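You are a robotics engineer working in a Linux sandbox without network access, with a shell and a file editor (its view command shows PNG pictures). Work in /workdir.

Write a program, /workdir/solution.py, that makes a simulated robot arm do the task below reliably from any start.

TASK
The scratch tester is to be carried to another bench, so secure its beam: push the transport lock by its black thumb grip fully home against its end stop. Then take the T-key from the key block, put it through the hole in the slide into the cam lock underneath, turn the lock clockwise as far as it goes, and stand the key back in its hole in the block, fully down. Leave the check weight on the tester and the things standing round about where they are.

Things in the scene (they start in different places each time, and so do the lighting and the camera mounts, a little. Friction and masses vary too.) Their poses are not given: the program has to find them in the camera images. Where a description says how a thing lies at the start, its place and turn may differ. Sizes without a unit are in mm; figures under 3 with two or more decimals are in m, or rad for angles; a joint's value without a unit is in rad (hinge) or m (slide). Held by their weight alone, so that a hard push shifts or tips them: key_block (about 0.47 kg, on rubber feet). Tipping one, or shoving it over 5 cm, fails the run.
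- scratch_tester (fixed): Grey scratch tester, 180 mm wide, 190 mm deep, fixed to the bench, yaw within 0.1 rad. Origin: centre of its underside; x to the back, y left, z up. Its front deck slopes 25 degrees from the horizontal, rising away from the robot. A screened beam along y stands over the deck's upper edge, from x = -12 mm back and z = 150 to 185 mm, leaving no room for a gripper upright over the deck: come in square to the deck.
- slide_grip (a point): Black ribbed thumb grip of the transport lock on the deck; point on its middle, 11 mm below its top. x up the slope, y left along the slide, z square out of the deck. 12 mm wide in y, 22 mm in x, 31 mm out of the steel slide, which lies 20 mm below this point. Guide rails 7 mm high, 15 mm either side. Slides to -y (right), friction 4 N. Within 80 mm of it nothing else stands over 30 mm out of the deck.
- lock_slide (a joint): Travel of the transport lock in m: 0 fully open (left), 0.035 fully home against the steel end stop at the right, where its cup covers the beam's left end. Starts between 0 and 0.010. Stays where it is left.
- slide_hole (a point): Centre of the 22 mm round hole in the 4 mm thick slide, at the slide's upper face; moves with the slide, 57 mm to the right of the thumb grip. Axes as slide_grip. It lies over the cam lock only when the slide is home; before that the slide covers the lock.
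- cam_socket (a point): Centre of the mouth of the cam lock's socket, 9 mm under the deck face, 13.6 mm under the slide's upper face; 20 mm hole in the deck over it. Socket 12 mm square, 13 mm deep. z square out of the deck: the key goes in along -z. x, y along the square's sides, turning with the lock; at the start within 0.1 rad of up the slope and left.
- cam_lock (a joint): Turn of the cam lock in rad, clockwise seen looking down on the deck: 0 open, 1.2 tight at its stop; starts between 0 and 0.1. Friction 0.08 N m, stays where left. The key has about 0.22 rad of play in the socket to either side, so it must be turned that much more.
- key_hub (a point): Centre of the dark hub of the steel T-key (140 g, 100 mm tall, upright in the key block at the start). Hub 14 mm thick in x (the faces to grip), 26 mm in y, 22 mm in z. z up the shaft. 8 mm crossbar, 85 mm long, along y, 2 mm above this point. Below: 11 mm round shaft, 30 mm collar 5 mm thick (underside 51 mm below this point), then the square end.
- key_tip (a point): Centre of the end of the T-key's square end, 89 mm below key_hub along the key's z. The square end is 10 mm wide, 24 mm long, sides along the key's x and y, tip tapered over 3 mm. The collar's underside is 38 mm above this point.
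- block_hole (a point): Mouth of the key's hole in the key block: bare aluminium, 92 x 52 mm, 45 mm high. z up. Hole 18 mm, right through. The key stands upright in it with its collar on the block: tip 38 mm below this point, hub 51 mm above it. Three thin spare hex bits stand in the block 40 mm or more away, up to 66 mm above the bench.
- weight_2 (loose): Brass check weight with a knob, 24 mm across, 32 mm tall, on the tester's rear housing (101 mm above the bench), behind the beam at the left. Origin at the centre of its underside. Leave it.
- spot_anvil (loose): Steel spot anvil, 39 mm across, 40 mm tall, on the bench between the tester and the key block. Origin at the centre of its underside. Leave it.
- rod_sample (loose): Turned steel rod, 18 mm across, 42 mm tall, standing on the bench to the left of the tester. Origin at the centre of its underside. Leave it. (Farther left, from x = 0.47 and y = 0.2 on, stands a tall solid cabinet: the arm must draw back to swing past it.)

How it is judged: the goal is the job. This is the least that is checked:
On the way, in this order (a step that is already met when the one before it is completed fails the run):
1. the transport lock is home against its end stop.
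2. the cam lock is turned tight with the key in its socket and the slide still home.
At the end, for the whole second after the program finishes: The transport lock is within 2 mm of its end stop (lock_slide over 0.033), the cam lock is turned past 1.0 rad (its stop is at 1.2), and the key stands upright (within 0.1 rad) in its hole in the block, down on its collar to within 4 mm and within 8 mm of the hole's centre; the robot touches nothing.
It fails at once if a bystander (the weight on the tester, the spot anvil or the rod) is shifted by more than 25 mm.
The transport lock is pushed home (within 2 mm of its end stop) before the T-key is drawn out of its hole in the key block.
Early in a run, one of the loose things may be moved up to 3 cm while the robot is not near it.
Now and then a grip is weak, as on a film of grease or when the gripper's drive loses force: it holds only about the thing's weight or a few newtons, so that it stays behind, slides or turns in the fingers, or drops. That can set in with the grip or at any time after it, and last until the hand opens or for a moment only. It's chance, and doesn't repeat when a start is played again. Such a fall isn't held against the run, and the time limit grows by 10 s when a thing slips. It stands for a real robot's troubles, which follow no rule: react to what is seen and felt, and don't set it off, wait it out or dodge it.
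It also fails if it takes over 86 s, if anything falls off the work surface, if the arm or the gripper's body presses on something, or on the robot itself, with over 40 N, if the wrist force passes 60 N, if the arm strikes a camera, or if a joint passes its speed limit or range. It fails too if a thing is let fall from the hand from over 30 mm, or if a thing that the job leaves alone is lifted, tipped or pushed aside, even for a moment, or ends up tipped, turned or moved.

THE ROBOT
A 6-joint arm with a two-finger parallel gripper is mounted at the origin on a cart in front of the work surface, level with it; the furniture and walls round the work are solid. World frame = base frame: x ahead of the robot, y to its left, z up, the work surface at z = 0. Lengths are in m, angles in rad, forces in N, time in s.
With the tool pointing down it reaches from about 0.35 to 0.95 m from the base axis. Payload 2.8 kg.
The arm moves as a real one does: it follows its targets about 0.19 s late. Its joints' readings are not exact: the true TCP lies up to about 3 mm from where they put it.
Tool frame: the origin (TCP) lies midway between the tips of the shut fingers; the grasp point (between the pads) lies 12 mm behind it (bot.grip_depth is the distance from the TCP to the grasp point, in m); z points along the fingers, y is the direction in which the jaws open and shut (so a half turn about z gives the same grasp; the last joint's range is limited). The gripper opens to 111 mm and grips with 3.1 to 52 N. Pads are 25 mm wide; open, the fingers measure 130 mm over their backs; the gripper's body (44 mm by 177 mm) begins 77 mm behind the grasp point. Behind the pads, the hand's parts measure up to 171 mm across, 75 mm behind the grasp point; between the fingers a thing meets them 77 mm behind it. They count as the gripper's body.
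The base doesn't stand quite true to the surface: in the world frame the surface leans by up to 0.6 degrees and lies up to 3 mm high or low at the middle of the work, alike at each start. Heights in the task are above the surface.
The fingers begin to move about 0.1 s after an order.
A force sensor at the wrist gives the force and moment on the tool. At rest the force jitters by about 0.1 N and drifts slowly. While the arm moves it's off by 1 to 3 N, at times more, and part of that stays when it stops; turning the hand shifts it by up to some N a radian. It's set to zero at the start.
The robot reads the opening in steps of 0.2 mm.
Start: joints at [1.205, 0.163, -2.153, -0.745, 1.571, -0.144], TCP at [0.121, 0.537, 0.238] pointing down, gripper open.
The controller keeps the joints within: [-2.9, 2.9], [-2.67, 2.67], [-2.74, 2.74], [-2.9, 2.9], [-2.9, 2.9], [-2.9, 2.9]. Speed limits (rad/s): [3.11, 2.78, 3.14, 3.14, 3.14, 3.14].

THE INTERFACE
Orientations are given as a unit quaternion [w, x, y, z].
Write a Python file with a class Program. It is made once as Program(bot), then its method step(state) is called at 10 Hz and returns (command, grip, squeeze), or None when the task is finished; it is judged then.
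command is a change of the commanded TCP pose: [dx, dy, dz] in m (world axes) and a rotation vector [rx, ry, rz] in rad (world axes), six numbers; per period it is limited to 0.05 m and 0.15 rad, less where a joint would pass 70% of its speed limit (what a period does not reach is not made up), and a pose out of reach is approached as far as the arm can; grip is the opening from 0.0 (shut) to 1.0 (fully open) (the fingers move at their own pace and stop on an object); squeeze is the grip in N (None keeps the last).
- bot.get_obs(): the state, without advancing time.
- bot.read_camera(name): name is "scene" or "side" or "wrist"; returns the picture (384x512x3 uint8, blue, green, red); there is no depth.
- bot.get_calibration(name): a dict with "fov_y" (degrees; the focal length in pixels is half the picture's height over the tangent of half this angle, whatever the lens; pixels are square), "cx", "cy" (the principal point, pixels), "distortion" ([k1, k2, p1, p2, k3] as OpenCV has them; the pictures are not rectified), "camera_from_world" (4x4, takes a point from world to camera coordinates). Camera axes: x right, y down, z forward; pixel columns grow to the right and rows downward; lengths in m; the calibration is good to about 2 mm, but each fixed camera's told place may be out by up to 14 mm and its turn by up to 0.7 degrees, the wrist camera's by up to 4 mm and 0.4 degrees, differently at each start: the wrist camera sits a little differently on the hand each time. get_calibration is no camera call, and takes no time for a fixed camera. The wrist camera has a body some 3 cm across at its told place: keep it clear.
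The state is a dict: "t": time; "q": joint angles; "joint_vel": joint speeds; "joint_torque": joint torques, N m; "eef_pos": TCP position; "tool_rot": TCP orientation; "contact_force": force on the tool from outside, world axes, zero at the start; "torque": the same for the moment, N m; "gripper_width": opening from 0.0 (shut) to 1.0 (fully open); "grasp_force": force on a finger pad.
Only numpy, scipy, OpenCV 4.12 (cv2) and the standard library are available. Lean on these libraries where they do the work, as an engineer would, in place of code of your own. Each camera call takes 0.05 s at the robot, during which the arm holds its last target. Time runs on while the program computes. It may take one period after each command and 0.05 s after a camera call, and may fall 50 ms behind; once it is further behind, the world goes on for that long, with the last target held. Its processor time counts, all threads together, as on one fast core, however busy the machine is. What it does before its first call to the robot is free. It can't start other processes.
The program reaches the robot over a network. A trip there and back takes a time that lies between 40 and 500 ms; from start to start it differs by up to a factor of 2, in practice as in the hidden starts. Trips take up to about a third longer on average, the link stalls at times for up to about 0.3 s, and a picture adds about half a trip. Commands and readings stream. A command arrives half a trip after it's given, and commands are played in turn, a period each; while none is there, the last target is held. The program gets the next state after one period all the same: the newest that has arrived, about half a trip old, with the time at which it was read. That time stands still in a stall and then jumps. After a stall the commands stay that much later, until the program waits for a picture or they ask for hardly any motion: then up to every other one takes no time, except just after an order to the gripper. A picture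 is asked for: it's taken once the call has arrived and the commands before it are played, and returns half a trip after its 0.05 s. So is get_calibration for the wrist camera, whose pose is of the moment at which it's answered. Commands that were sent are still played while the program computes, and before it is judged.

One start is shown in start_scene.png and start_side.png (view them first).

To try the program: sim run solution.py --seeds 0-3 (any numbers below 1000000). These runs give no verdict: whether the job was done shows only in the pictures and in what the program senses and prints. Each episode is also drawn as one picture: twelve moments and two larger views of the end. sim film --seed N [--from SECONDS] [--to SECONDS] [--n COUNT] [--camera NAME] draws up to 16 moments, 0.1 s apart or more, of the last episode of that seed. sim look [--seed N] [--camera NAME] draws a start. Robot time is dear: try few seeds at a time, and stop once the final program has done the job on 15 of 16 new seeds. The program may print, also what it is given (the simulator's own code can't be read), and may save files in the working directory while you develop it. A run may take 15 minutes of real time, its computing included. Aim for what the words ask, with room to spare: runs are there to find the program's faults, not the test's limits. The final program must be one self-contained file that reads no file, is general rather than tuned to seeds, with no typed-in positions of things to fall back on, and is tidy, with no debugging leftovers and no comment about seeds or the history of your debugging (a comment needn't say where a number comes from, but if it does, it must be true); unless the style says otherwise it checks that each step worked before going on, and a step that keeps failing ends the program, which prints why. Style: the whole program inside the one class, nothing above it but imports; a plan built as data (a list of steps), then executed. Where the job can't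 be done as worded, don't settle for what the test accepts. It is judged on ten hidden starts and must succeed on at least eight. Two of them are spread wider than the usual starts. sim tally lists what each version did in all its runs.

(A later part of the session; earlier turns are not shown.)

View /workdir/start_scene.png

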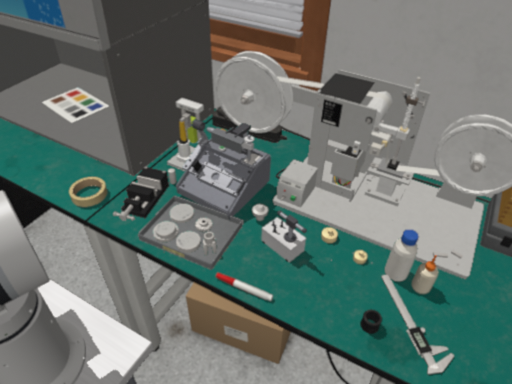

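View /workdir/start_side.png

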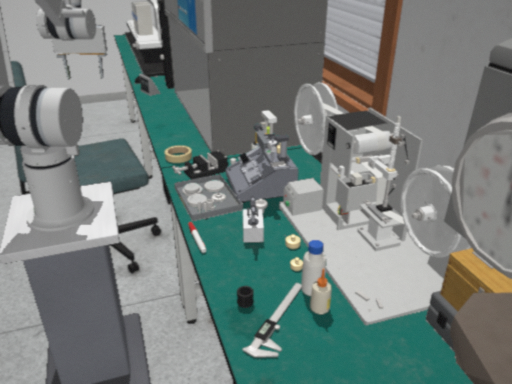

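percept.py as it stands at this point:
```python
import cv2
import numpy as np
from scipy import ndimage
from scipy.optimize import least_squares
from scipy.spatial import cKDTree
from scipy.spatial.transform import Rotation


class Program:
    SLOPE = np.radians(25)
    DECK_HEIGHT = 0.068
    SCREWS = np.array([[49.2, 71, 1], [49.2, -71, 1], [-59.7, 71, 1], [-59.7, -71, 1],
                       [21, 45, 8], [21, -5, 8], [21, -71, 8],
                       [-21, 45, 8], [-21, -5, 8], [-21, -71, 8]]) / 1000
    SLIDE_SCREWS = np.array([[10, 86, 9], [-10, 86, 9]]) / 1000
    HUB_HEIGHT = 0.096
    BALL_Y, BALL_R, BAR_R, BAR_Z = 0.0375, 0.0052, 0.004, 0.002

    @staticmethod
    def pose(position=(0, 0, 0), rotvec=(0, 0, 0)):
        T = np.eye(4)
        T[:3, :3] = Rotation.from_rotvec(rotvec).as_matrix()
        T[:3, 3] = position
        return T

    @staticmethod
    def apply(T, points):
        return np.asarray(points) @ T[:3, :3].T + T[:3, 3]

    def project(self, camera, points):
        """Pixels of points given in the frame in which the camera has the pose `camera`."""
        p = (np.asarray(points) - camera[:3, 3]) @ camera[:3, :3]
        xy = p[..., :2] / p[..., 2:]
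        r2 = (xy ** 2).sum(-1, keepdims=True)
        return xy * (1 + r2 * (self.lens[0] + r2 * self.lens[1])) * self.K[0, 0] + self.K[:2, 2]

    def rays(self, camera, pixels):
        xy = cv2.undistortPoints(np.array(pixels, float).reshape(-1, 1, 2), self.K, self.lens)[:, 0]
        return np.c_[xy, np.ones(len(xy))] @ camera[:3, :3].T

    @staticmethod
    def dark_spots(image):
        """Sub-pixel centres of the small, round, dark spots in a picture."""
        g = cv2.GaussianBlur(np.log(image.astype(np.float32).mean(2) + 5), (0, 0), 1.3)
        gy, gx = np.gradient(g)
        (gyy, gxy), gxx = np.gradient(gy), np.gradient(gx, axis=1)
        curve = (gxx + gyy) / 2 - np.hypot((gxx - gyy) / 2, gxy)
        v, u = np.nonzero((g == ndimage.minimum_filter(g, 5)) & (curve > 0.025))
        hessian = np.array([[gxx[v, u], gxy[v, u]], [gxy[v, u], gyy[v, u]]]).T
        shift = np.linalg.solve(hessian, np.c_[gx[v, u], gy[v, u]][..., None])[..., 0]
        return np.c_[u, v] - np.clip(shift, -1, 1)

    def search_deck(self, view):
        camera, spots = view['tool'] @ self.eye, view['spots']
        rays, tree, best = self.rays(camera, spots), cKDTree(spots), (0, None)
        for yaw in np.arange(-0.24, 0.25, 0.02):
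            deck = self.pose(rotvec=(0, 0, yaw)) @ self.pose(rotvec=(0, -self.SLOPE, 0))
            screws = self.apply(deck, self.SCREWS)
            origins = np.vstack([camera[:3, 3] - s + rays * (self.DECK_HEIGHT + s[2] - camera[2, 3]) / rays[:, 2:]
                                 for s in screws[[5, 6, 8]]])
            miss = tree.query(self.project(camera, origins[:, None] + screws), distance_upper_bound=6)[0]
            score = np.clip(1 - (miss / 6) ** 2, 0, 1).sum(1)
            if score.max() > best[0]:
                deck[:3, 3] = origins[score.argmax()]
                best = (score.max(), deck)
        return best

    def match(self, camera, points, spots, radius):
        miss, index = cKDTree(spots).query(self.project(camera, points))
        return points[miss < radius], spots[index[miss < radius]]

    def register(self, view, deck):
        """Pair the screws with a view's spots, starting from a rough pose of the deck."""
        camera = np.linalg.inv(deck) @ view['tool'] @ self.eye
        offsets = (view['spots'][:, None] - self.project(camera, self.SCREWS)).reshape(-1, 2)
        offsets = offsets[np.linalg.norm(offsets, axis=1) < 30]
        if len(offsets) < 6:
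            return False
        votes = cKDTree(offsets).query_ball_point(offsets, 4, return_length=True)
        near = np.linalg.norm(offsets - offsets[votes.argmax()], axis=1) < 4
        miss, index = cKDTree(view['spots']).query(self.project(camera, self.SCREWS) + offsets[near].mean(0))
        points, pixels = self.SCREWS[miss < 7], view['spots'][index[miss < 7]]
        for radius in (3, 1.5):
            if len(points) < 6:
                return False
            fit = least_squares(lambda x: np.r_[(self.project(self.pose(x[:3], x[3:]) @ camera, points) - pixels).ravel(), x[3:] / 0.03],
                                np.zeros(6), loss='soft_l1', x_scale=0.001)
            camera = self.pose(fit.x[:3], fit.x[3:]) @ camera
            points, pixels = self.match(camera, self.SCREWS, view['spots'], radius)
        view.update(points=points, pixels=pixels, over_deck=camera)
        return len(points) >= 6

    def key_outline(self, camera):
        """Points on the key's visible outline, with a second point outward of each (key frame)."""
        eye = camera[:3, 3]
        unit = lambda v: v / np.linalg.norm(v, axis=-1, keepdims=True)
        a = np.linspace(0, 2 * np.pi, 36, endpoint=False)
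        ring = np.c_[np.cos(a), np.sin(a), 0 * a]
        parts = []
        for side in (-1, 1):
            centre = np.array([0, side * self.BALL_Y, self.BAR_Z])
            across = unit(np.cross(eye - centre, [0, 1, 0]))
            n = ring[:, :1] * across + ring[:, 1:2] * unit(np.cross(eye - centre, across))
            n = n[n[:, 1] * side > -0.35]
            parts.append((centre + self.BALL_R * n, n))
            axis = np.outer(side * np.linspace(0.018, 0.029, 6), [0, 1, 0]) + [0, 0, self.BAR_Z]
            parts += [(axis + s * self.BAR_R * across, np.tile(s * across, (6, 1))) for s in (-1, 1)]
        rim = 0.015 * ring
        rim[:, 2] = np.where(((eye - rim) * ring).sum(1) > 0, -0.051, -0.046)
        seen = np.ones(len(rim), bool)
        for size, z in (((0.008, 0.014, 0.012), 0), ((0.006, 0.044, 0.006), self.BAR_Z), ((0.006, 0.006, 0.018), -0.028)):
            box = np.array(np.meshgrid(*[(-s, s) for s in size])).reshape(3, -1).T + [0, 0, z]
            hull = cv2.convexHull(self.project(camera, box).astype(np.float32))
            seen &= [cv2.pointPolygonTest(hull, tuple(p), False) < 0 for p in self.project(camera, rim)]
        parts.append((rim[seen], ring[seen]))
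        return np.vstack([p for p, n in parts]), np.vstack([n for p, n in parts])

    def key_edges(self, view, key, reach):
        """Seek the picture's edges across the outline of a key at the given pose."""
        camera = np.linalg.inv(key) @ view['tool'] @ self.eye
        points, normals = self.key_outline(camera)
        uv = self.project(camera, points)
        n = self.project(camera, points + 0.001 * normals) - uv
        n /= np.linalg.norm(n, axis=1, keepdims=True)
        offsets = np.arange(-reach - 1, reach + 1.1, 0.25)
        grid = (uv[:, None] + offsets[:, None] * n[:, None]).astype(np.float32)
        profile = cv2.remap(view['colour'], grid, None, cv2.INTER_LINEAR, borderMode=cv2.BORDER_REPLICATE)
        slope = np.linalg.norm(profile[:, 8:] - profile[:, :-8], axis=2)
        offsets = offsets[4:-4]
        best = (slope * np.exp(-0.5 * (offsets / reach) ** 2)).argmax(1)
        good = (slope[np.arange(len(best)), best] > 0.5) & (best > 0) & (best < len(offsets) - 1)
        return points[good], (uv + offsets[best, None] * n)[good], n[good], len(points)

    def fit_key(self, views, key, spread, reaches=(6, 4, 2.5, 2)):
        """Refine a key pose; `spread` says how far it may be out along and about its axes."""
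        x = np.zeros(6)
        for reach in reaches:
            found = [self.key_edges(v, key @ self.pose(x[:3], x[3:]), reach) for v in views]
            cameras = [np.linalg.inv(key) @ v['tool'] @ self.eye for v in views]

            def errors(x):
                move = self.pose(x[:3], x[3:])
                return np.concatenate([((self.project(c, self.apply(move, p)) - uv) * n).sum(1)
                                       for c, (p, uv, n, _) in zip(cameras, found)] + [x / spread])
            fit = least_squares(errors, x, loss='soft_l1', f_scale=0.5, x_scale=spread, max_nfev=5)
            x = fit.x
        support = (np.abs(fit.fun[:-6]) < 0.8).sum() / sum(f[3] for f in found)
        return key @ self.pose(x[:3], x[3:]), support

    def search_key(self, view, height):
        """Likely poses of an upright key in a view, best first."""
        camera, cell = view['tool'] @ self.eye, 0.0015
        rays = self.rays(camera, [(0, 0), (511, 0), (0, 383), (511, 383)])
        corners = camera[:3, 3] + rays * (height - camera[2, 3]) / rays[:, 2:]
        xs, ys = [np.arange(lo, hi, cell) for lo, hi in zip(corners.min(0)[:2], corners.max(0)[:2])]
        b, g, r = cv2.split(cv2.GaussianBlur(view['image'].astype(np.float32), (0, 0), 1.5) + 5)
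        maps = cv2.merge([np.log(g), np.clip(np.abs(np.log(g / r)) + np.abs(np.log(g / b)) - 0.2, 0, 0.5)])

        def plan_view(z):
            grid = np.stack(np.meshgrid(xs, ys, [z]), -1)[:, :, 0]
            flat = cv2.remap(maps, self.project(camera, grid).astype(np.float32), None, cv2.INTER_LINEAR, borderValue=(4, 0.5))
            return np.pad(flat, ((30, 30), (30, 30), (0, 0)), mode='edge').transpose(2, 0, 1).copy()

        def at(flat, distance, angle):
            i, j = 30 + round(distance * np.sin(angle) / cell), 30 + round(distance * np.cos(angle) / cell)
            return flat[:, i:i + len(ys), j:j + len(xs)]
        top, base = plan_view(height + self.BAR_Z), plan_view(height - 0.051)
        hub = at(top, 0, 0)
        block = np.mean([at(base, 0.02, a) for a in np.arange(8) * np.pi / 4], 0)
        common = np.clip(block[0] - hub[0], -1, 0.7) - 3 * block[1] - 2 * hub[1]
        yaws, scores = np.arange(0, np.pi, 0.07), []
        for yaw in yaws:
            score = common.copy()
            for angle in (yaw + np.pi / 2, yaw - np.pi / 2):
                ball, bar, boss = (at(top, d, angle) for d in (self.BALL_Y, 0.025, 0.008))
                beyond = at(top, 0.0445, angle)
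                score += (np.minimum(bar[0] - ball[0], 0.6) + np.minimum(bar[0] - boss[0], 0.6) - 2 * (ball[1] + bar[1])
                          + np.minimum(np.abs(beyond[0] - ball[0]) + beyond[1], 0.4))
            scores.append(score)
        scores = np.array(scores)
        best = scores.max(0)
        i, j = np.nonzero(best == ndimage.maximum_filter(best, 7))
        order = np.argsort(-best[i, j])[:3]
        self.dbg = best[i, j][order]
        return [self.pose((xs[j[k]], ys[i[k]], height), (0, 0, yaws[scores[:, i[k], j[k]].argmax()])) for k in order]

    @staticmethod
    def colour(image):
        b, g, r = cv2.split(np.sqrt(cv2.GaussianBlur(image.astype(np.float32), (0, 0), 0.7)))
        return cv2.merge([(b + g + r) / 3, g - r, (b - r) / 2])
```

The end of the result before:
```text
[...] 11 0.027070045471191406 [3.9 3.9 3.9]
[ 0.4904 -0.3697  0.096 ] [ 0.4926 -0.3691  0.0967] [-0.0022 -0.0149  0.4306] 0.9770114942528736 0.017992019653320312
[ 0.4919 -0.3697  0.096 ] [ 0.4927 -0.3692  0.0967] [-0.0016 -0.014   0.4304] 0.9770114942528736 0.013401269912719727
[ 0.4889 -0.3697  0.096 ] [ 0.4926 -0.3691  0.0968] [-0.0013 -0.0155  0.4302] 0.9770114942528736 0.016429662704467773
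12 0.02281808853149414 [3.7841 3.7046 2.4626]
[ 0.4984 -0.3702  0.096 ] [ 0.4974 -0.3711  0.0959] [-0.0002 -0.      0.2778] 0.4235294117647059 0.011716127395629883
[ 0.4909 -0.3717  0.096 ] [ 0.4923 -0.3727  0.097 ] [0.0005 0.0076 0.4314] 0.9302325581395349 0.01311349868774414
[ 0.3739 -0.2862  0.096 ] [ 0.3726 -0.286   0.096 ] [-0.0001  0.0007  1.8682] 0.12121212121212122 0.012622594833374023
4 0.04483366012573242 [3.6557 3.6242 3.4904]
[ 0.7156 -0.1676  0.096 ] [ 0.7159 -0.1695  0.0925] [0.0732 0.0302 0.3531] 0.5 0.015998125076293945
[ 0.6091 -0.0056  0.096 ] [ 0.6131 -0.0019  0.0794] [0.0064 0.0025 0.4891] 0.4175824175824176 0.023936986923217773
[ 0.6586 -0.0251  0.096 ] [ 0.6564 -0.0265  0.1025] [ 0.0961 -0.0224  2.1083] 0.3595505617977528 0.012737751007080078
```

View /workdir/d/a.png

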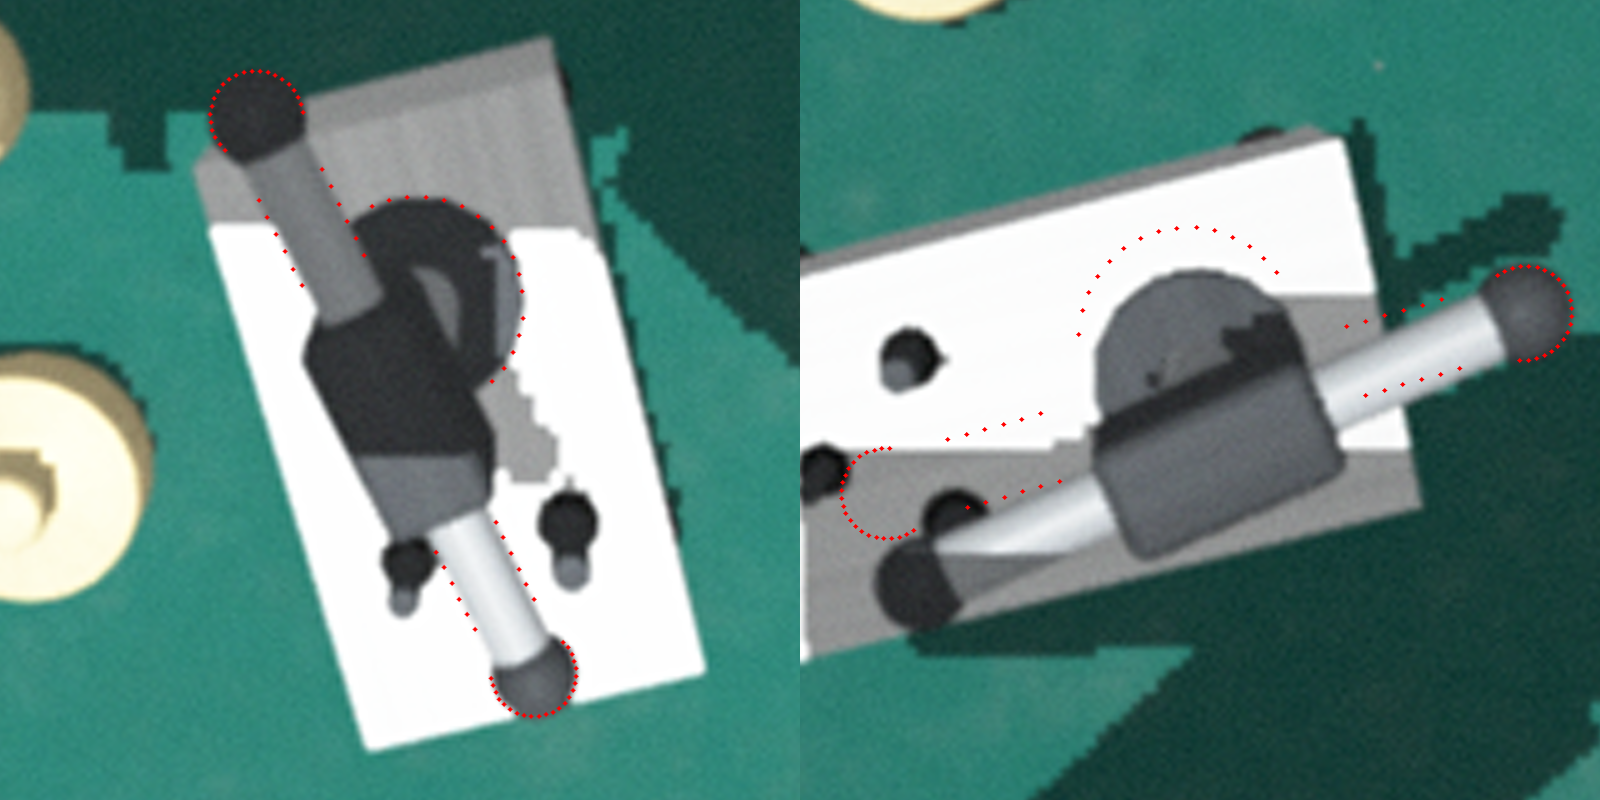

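```bash
cd /workdir; cat > ex2_tail.py <<'E'

    def __init__(self, bot):
        self.bot = bot
        self.state = bot.get_obs()
        c = bot.get_calibration('wrist')
        f = 192 / np.tan(np.radians(c['fov_y']) / 2)
        self.K = np.array([[f, 0, c['cx']], [0, f, c['cy']], [0, 0, 1]])
        self.lens = np.array(c['distortion'])
        self.cmd = self.tool()
        self.told_eye = np.linalg.inv(c['camera_from_world'] @ self.cmd)
        self.eye = self.told_eye.copy()
        self.grip, self.squeeze = 0., 30
        self.views=[]; self.log=[]; self.pics=[]
        self.script = self.run()
    def step(self, state):
        self.state = state; self.log.append((state,self.cmd.copy()))
        r=next(self.script, None)
        if r is None:
            import pickle; pickle.dump(dict(log=self.log,pics=self.pics,K=self.K,lens=self.lens,eye=self.eye,told=self.told_eye,deck=self.deck,key=self.key),open('d/ex2.pkl','wb'))
        return r
    def tool(self):
        return self.pose(self.state['eef_pos'], Rotation.from_quat(self.state['tool_rot'], scalar_first=True).as_rotvec())
    def hand(self, position, yaw=0.):
        return self.pose(position, (0, 0, yaw)) @ np.diag([1., -1, -1, 1])
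    def send(self, T):
        c = np.r_[T[:3, 3] - self.cmd[:3, 3], Rotation.from_matrix(T[:3, :3] @ self.cmd[:3, :3].T).as_rotvec()]
        self.cmd = T.copy()
        return c, self.grip, self.squeeze
    def wait(self,n):
        for _ in range(n): yield self.send(self.cmd)
    def move(self, T, speed=.25, rate=.9):
        A=self.cmd; turn=Rotation.from_matrix(T[:3,:3]@A[:3,:3].T).as_rotvec()
        n=int(np.ceil(15*max(np.linalg.norm(T[:3,3]-A[:3,3])/speed,np.linalg.norm(turn)/rate)))+2
        for u in np.arange(1,n+1)/n:
            u=u*u*(3-2*u); B=self.pose(rotvec=turn*u)@A; B[:3,3]=A[:3,3]+u*(T[:3,3]-A[:3,3]); yield self.send(B)
    def look(self):
        yield from self.wait(5)
        im=self.bot.read_camera('wrist'); self.state=self.bot.get_obs()
        v=dict(image=im,tool=self.tool(),spots=self.dark_spots(im),colour=self.colour(im)); self.pics.append(v); print('pic',len(self.pics)-1,self.state['t'],self.state['q'].round(2))
        return v
    def fit_deck(self):
        D=self.deck
        def errors(x):
            eye=self.told_eye@self.pose(x[:3],x[3:6]); deck=D@self.pose(x[6:9],x[9:])
            tilt=Rotation.from_matrix(deck[:3,:3]).as_euler('ZYX')[1:]+[self.SLOPE,0]
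            return np.concatenate([(self.project(np.linalg.inv(deck)@v['tool']@eye,v['points'])-v['pixels']).ravel()/.4 for v in self.views]+[x[:3]/.0025,x[3:6]/.004,tilt/.006])
        f=least_squares(errors,np.zeros(12),loss='soft_l1',x_scale=.001); x=f.x
        self.eye=self.told_eye@self.pose(x[:3],x[3:6]); self.deck=D@self.pose(x[6:9],x[9:])
        print('deck',(x[:6]*1000).round(1),self.deck[:3,3].round(4),Rotation.from_matrix(self.deck[:3,:3]).as_euler('ZYX',degrees=True).round(2),f.fun.std().round(2))
    def look_deck(self):
        v=yield from self.look()
        if not self.views: self.deck=self.search_deck(v)[1]
        assert self.register(v,self.deck); self.views.append(v); self.fit_deck()
        ys=np.arange(-.045,.015,.0001); m=cKDTree(v['spots']).query(self.project(v['over_deck'],self.SLIDE_SCREWS+ys[:,None,None]*[0,1,0]))[0]
        i=(m**2).sum(1).argmin(); print('slide',ys[i],m[i]); return ys[i]
    def run(self):
        self.key=None
        yield from self.move(self.hand((.27,.29,.29),.8),.35)
        yield from self.move(self.hand((.39,.04,.29),0.),.35)
        yield from self.move(self.pose((.5,-.04,.25),(0,-self.SLOPE,0))@self.hand((0,0,0)))
        y=yield from self.look_deck()
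        yield from self.move(self.deck@self.hand((0,.03,.08)))
        y=yield from self.look_deck()
        g=.052+y
        yield from self.move(self.deck@self.hand((0,g+.024,.05)))
        yield from self.move(self.deck@self.hand((0,g+.024,.019)),.08)
        yield from self.wait(4); f0=self.state['contact_force']
        for i in range(120):
            yield self.send(self.cmd@self.pose((0,.0007,0)))
            f=self.deck[:3,:3].T@(self.state['contact_force']-f0)
            if i%3==0 or f[1]>6: print(i,(self.apply(np.linalg.inv(self.deck),[self.state['eef_pos'],self.cmd[:3,3]])[:,1]*1000).round(2),f.round(1))
            if f[1]>12: break
        for i in range(5):
            yield from self.wait(1); print((self.apply(np.linalg.inv(self.deck),[self.state['eef_pos'],self.cmd[:3,3]])[:,1]*1000).round(2),(self.deck[:3,:3].T@(self.state['contact_force']-f0)).round(1))
        yield from self.move(self.cmd@self.pose((0,-.008,0)),.08)
        yield from self.move(self.cmd@self.pose((0,0,-.04)),.15)
        self.grip=.45
        yield from self.move(self.deck@self.hand((0,-.035,.085)))
        y=yield from self.look_deck()
        yield from self.move(self.deck@self.hand((0,-.035,.085),-np.pi/2),rate=1.3)
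        y=yield from self.look_deck()
        yield from self.move(self.deck@self.hand((0,-.035,.15),-np.pi/2))
        yield from self.move(self.hand((.5,-.32,.25),-np.pi/2))
        v=yield from self.look()
        sp=np.array([.005,.005,.003,.01,.01,.1])
        key,sup=max((self.fit_key([v],k,sp) for k in self.search_key(v,.096)),key=lambda r:r[1]); print(key[:3,3],sup); assert sup>.7
        if key[1,1]<0: key=key@self.pose(rotvec=(0,0,np.pi))
        yield from self.move(key@self.hand((0,0,.04),-np.pi/2))
        v=yield from self.look()
        key,sup=self.fit_key([v],key,sp); print(key[:3,3],Rotation.from_matrix(key[:3,:3]).as_euler('xyz'),sup); assert sup>.6
        self.key=key
        G=self.hand(key[:3,3]-[0,0,.018],np.arctan2(key[1,0],key[0,0])-np.pi/2)
        yield from self.move(G,.1)
        yield from self.look()
        self.grip=0; self.squeeze=45
        for i in range(10):
            yield from self.wait(1); print(self.state['gripper_width'],self.state['grasp_force'],self.state['contact_force'].round(1))
        yield from self.look()
        yield from self.move(self.pose((0,0,.08))@G,.1)
        yield from self.look()
        yield from self.move(self.deck@self.hand((0,-.035,.13),-np.pi/2))
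        yield from self.move(self.deck@self.hand((0,-.035,.085)),rate=1.3)
        yield from self.look()
E
sed -i 's/order = np.argsort(-best\[i, j\])\[:3\]/order = np.argsort(-best[i, j])[:6]/; s/best = scores.max(0)/best = cv2.GaussianBlur(scores.max(0), (0, 0), 0.7)/' percept.py
cat percept.py ex2_tail.py > ex2.py; sim run ex2.py --seeds 1
```

```text
seed 1: ran (37.98 s, 0.26 s of it while the program computed)
  peaks (forces smoothed over 0.04 s; joint_speed as a share of its limit): {'wrist_N': 23.5, 'joint_speed': 0.51}
  printed:
    pic 0 4.9083 [-0.29  0.21 -2.61 -1.68  1.69 -0.27]
    deck [-0.  -0.   0.  -0.5 -0.6  0.1] [ 0.5984 -0.0366  0.0693] [  4.94 -25.05  -0.07] 0.86
    slide 0.006800000000001485 [0.31752358 0.06705645]
    pic 1 6.575 [-0.21  0.71 -2.47 -2.03  1.69 -0.27]
    deck [-2.6  0.6 -0.1  4.5 -6.3  1. ] [ 0.6001 -0.0318  0.0688] [  4.81 -25.23  -0.09] 1.1
    slide 0.007100000000001494 [1.04826753 0.77678318]
    0 [83.47 82.4 ] [ 0.  -0.  -0.5]
    3 [83.45 80.3 ] [-0.2 -0.  -0.5]
    6 [82.79 78.2 ] [-0.2 -0.4 -0.5]
    9 [78.58 76.1 ] [-0.3 -0.4 -0.3]
    12 [76.11 74.  ] [ 0.4  0.3 -0.7]
    15 [74.01 71.9 ] [-0.3  0.3 -0.6]
    18 [71.92 69.8 ] [ 0.1 -0.4 -0.7]
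    21 [69.82 67.7 ] [ 0.1  0.2 -0.5]
    24 [67.77 65.6 ] [ 0.2  0.2 -0.5]
    27 [66.12 63.5 ] [-1.5  3.8  0. ]
    30 [63.79 61.4 ] [ 0.8  3.9 -0.9]
    33 [61.56 59.3 ] [ 3.   4.3 -0.1]
    36 [59.4 57.2] [ 3.1  4.1 -3.9]
    39 [57.36 55.1 ] [ 3.1  3.8 -3.2]
    42 [55.25 53.  ] [ 3.7  4.6 -2. ]
    45 [53.15 50.9 ] [ 4.   4.2 -2.8]
    48 [51.08 48.8 ] [ 3.7  4.4 -2.4]
    51 [49.  46.7] [ 3.8  4.2 -1.9]
    54 [46.94 44.6 ] [ 4.4  4.2 -2.3]
    57 [44.87 42.5 ] [ 4.7  4.4 -1.6]
    60 [42.83 40.4 ] [ 3.9  4.8 -1.8]
    63 [40.74 38.3 ] [ 4.2  4.3 -1.4]
    66 [38.67 36.2 ] [ 4.3  4.3 -0.7]
    69 [36.65 34.1 ] [ 4.7  3.7 -1.2]
    72 [34.52 32.  ] [ 4.1  4.2 -0.4]
    74 [33.92 30.6 ] [2.8 8.4 1.3]
    75 [33.9 29.9] [ 1.5 11.3  3.2]
    76 [33.88 29.2 ] [-0.3 14.1  5.1]
    [33.86 29.2 ] [-2.  17.1  7.6]
    [33.86 29.2 ] [-3.4 19.6  9.3]
    [33.88 29.2 ] [-3.9 20.3 10.4]
    [33.84 29.2 ] [-4.3 20.4 10.4]
    [33.84 29.2 ] [-4.1 20.5 10.3]
    pic 2 19.0417 [-0.33  0.69 -2.45 -1.97  1.74 -0.38]
    deck [-3.2  0.7 -0.1  3.3 -4.8  3.9] [ 0.5997 -0.0319  0.0683] [  4.64 -25.34   0.03] 1.68
    slide -0.02509999999999943 [0.05163929 0.29402199]
    pic 3 21.8083 [-0.33  0.69 -2.45 -1.97  1.74  1.19]
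    deck [ 3.9  2.5 -0.4  8.1 -4.   3.5] [ 0.5996 -0.0393  0.0686] [  4.69 -25.69  -0.08] 1.57
    slide -0.02439999999999941 [0.27199004 0.1916143 ]
    pic 4 24.825 [-0.7   0.23 -2.02 -0.68  1.57  0.87]
    [ 0.52498657 -0.29796049  0.09617047] 0.9425287356321839
    pic 5 26.6417 [-0.65  0.48 -2.1  -1.02  1.57  0.88]
    [ 0.52395618 -0.29666728  0.09777707] [ 0.00380529 -0.006267    0.03790494] 0.8571428571428571
    pic 6 28.4083 [-0.65  0.62 -2.12 -1.18  1.57  0.89]
    0.450126171593367 0.0 [-0.1  0.5  0.1]
    0.44215933669790913 0.0 [0.  0.3 0.2]
    0.3565158615717376 0.0 [-0.2  0.6 -0.3]
    0.24896359048305694 0.0 [-0.1  0.4 -0.1]
    0.13742790194664745 0.28859948739409447 [ 0.1  0.1 -0.2]
    0.12348594087959626 44.97900724411011 [ 0.   0.9 -0.5]
    0.12348594087959626 44.98031258583069 [-0.1  0.8 -0.6]
    0.12348594087959626 44.97968852519989 [ 0.1  0.8 -0.6]
    0.12348594087959626 44.979761838912964 [-0.   0.6 -0.5]
    0.12348594087959626 44.97905731201172 [-0.2  0.9 -0.7]
    pic 7 30.075 [-0.65  0.62 -2.12 -1.18  1.57  0.89]
    pic 8 32.2333 [-0.65  0.43 -2.09 -0.95  1.57  0.89]
    pic 9 36.5917 [-0.35  0.69 -2.45 -1.99  1.75 -0.39]
seed 1 drawn, picture: /workdir/pics/film_3_1.png
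1 run
```

```bash
cd /workdir; cp d/ex2.pkl d/ex2_1.pkl; cat > t5.py <<'E'
import pickle
from percept import *
np.set_printoptions(precision=2,suppress=True,linewidth=150)
D=pickle.load(open('d/ex2_1.pkl','rb'));s=Program();s.K=D['K'];s.lens=D['lens'];s.eye=D['eye'];P=D['pics']
def u(i,pts=[]):
    im=cv2.resize(P[i]['image'],None,fx=2,fy=2,interpolation=cv2.INTER_CUBIC)
    for p in pts:cv2.circle(im,tuple((p*2+.5).astype(int)),1,(0,0,255),-1)
    return im
cv2.imwrite('d/a.png',np.vstack([np.hstack([u(2),u(3)]),np.hstack([u(6),u(7)])]))
cv2.imwrite('d/b.png',np.hstack([u(8),u(9)]))
for v in P[:4]:
    print((s.project(np.linalg.inv(D['deck'])@v['tool']@s.eye,v['points'])-v['pixels']).T)
    print((s.project(v['over_deck'],v['points'])-v['pixels']).T,'\n')
E
python3 t5.py
```

View /workdir/d/a.png

View /workdir/d/b.png

```text
[[ 0.1  -0.24  0.37 -0.37  0.19 -0.21 -0.2   0.37 -0.12 -0.53]
 [-0.3   0.38  0.    0.03  0.25  0.16 -0.01 -1.32 -1.02 -1.07]]
[[-0.29  0.17  0.17 -0.   -0.05 -0.19  0.2   0.2  -0.06 -0.14]
 [-0.22  0.33  0.46  0.45  0.48  0.36  0.14 -0.93 -0.66 -0.74]] 

[[ 0.28  0.48  0.41 -0.02  0.68  0.32  0.21  2.02  0.31  0.17]
 [ 0.03 -0.24  0.24  0.55  0.39  0.44  0.47  0.   -0.38 -0.42]]
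[[-0.29  0.19 -0.07 -0.22  0.09 -0.21 -0.08  1.47 -0.17 -0.08]
 [-0.17 -0.44  0.13  0.67  0.21  0.29  0.35 -0.12 -0.44 -0.4 ]] 

[[ 2.92 -1.01 -0.48 -0.64 -1.3  -1.16 -0.66 -1.06]
 [-0.02 -0.55  0.12  0.42  0.39  0.16 -0.74 -0.59]]
[[ 1.48  0.28 -0.36 -0.55 -0.2   0.06 -0.18 -0.  ]
 [-0.01 -0.73  0.09  1.    0.69  0.08 -0.3  -0.71]] 

[[ 0.49  0.16  0.19  0.23  0.17 -0.41 -0.48 -0.83]
 [-0.08  0.01  0.13  0.03  0.06  0.07 -0.09 -0.1 ]]
[[ 0.13  0.41  0.21  0.26  0.17 -0.35 -0.34 -0.56]
 [-0.11 -0.11  0.2   0.22  0.1  -0.1  -0.07 -0.1 ]]
```

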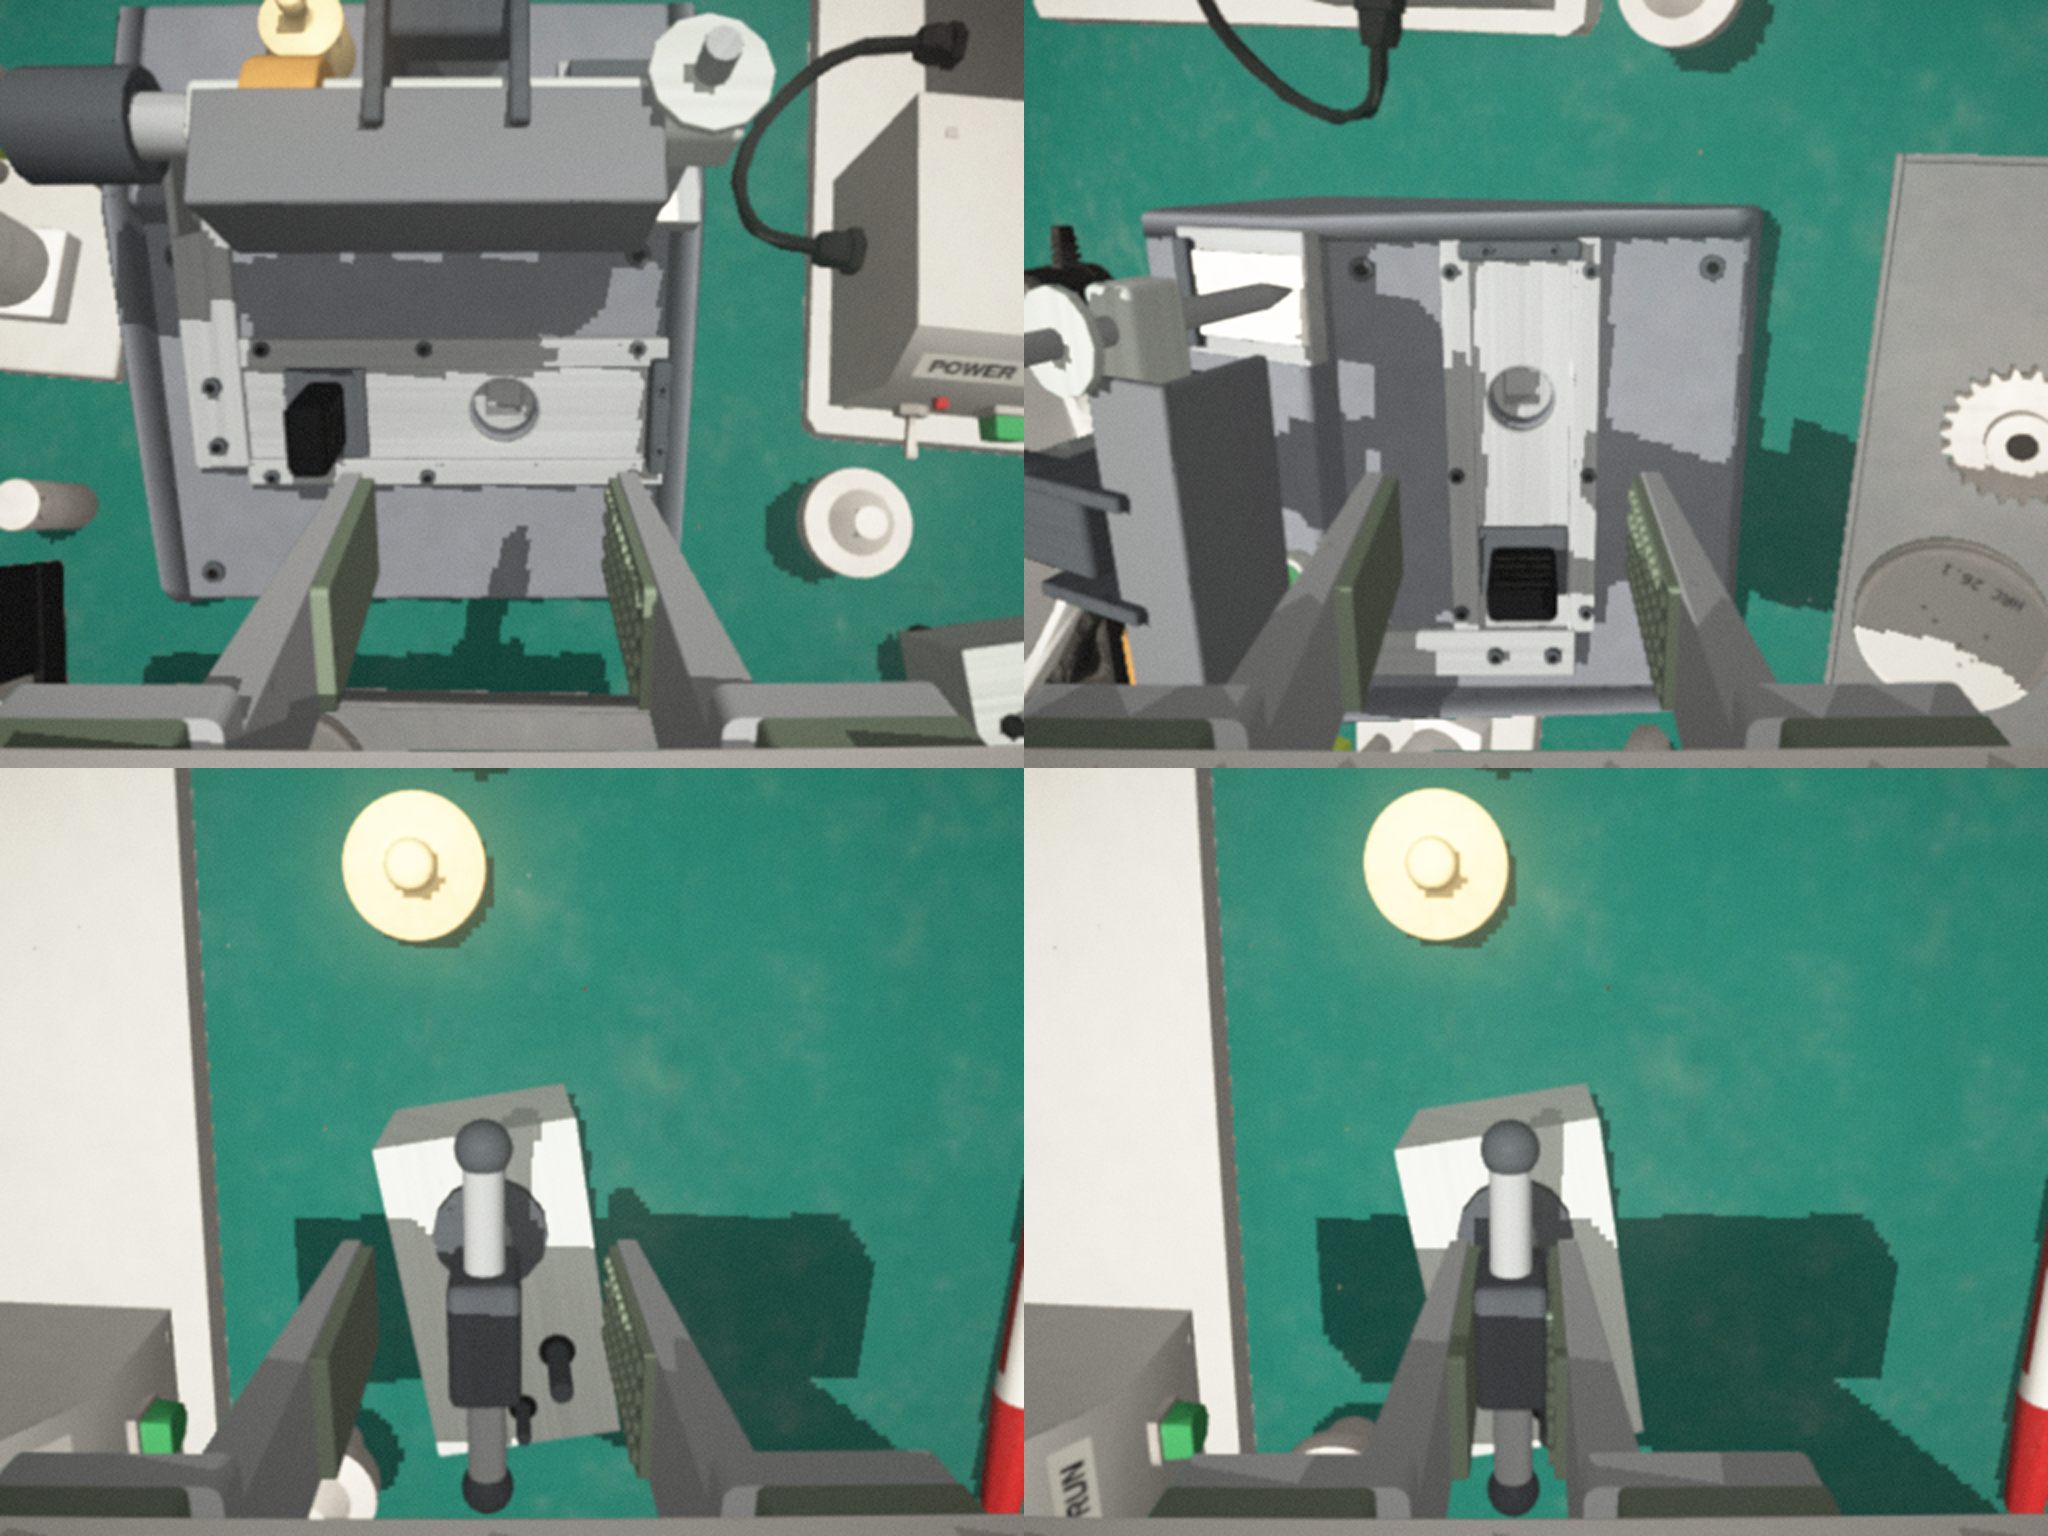

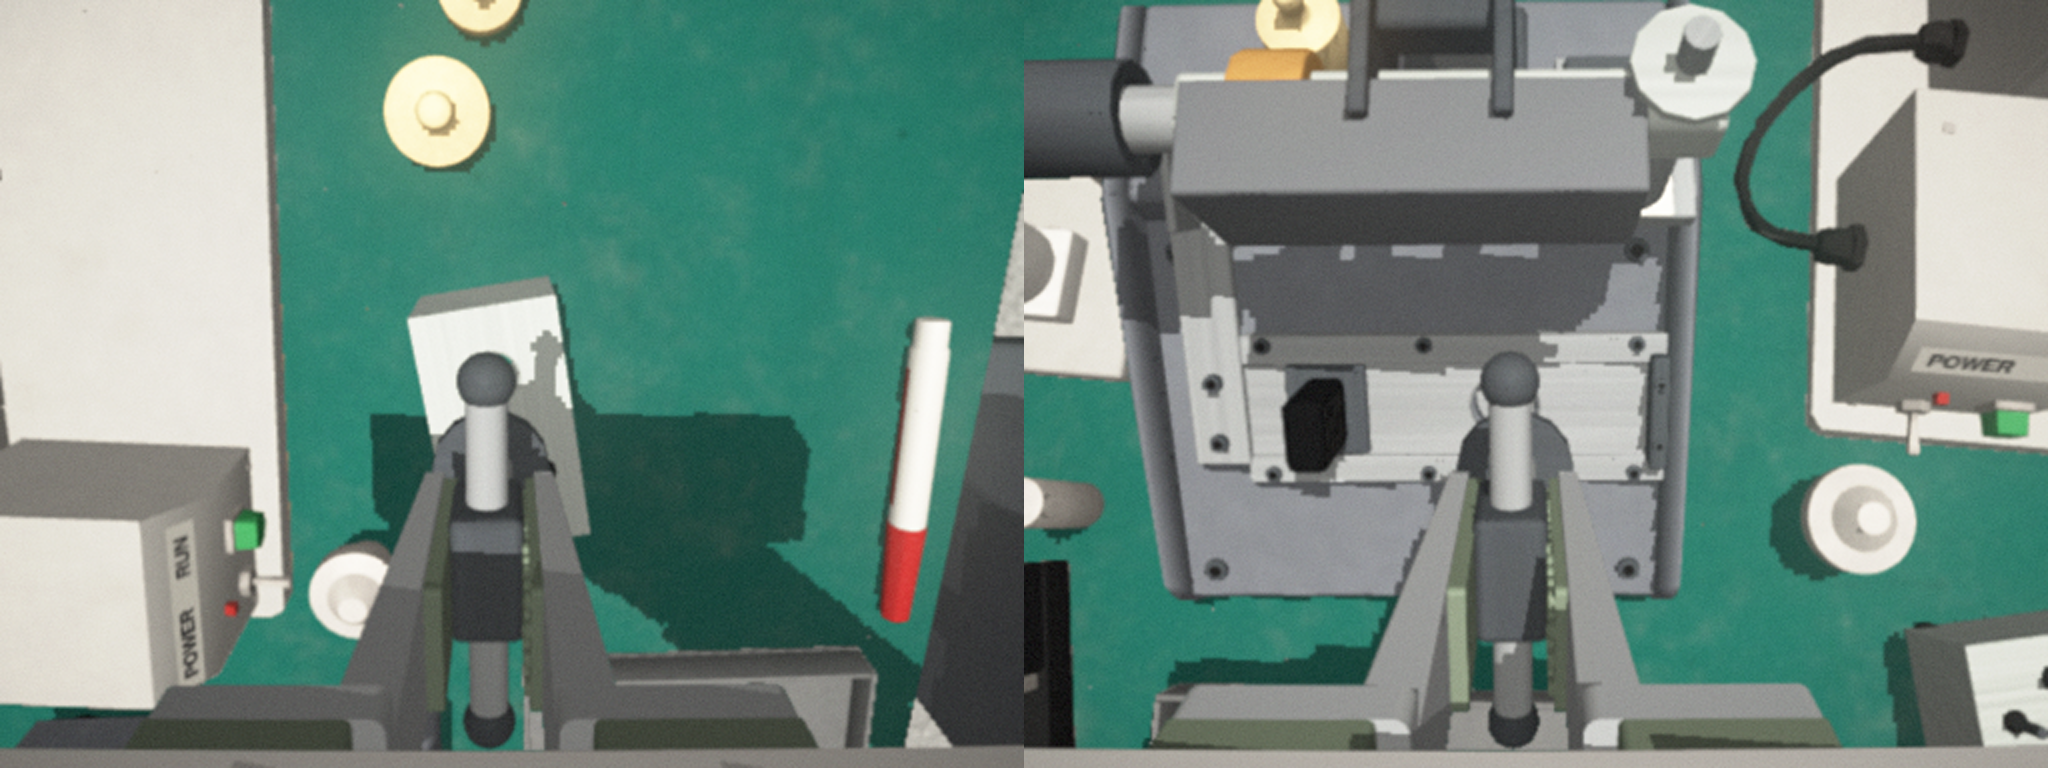

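```bash
cd /workdir; cat > t6.py <<'E'
import pickle
from percept import *
np.set_printoptions(precision=2,suppress=True,linewidth=150)
D=pickle.load(open('d/ex2_1.pkl','rb'));P=D['pics'];s=Program();s.K=D['K'];s.lens=D['lens'];s.eye=D['eye']
P0,L=pickle.load(open('d/ex1_255735.pkl','rb'));s0=Program();c=P0[4][2];f=192/np.tan(np.radians(c['fov_y'])/2);s0.K=np.array([[f,0,c['cx']],[0,f,c['cy']],[0,0,1]]);s0.lens=c['distortion']
def view(i):
    st=P0[i][3];T=s.pose(st['eef_pos'],Rotation.from_quat(st['tool_rot'],scalar_first=True).as_rotvec());return dict(image=P0[i][1],tool=T,spots=s.dark_spots(P0[i][1]))
s0.eye=np.linalg.inv(P0[2][2]['camera_from_world']@view(2)['tool'])
V0=[view(i) for i in (4,5,6,9)]
for v in V0: d0=s0.search_deck(v)[1]; s0.register(v,d0)
s.register(P[9],D['deck']);V1=P[:4]+[P[9]]
def model(a): return np.array([[a[0],a[2],1],[a[0],-a[2],1],[a[1],a[2],1],[a[1],-a[2],1]]+[[g*a[3],y,a[7]] for g in(1,-1) for y in a[4:7]])/1000
def res(x):
    M=model(x[:8]);r=[]
    for S,V,d,y in((s0,V0,d0,x[8:20]),(s,V1,D['deck'],x[20:])):
        for v in V:
            idx=cKDTree(S.SCREWS).query(v['points'])[1]
            r.append((S.project(np.linalg.inv(d@S.pose(y[6:9],y[9:]))@v['tool']@S.eye@S.pose(y[:3],y[3:6]),M[idx])-v['pixels']).ravel()/.3)
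        r+=[y[:6]/.004]
    return np.concatenate(r)
r=least_squares(res,np.r_[49,-60,71,21,45,-5,-71,8,np.zeros(24)],loss='soft_l1',x_scale='jac');print(r.x[:8],r.x[8:]*1000,np.median(abs(r.fun))*.3)
y=r.x[20:];deck=D['deck']@s.pose(y[6:9],y[9:]);eye=s.eye@s.pose(y[:3],y[3:6]);print(Rotation.from_matrix(deck[:3,:3]).as_euler('ZYX',degrees=True),deck[:3,3]*1000)
out=[]
for i in(2,3):
    cam=np.linalg.inv(deck)@P[i]['tool']@eye;a=np.linspace(0,6.28,40);im=cv2.resize(P[i]['image'],None,fx=14,fy=14,interpolation=cv2.INTER_CUBIC)
    c=np.array([0,-.030,0]);pts=[c+[.011*np.cos(t),.011*np.sin(t),.0046] for t in a]+[c+[x,y,-.009] for x in(-.006,.006) for y in(-.006,.006)]
    for p in s.project(cam,pts):cv2.circle(im,tuple((p*14+6.5).astype(int)),3,(0,0,255),-1)
    out.append(cv2.getRectSubPix(im,(800,800),tuple(s.project(cam,c)*14)))
    f=least_squares(lambda x:(s.project(cam,np.array([[x[0],x[1],.009],[x[2],x[1],.009]]))-s.match(cam,s.SLIDE_SCREWS-[0,.025,0],P[i]['spots'],4)[1]).ravel(),[.01,.06,-.01]);print(f.x*1000)
cv2.imwrite('d/a.png',np.hstack(out))
for i in (6,7,8,9):
    k=s.pose((0,0,-.018))@np.linalg.inv(s.hand((0,0,0),-np.pi/2)) if 0 else np.linalg.inv(s.pose((0,0,-.018),(0,0,-np.pi/2))@np.diag([1.,-1,-1,1]))
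    k2,sup=s.fit_key([P[i]],P[i]['tool']@k,np.array([.002,.004,.004,.1,.02,.02]));h=np.linalg.inv(P[i]['tool'])@k2;print(h[:3,3]*1000,s.apply(h,[0,0,-.089])*1000,Rotation.from_matrix((np.linalg.inv(k)@h)[:3,:3]).as_rotvec()*1000,sup)
E
python3 t6.py
```

View /workdir/d/a.png

```text
[ 49.96 -59.94  71.97  21.54  45.83  -5.16 -72.05   7.58] [ -1.67   1.19  -0.06   7.59   3.48   1.56   0.68  -0.34  -3.22 -12.38 -11.43  -2.36  -0.85  -0.23  -5.46  -1.47   2.13   0.65   0.22   0.09   2.4
  -2.17   2.85  -0.01] 0.13050883564750393
[  4.69 -25.53  -0.2 ] [598.79 -39.23  70.84]
[  9.76  62.34 -10.29]
[10.03 62.25 -9.92]
[ -0.95   0.78 -16.57] [-0.7   0.03 72.43] [-2.79 -8.42 -1.34] 0.9
[ -0.76   1.23 -17.76] [-0.95  0.3  71.23] [  2.11 -10.48  -2.61] 0.8764044943820225
[ -0.78   1.25 -17.96] [-0.46  0.39 71.03] [-3.58 -9.74 -4.22] 0.8426966292134831
[ -0.75   1.2  -17.54] [-0.99  0.2  71.45] [  2.66 -11.22  -3.15] 0.9213483146067416
```

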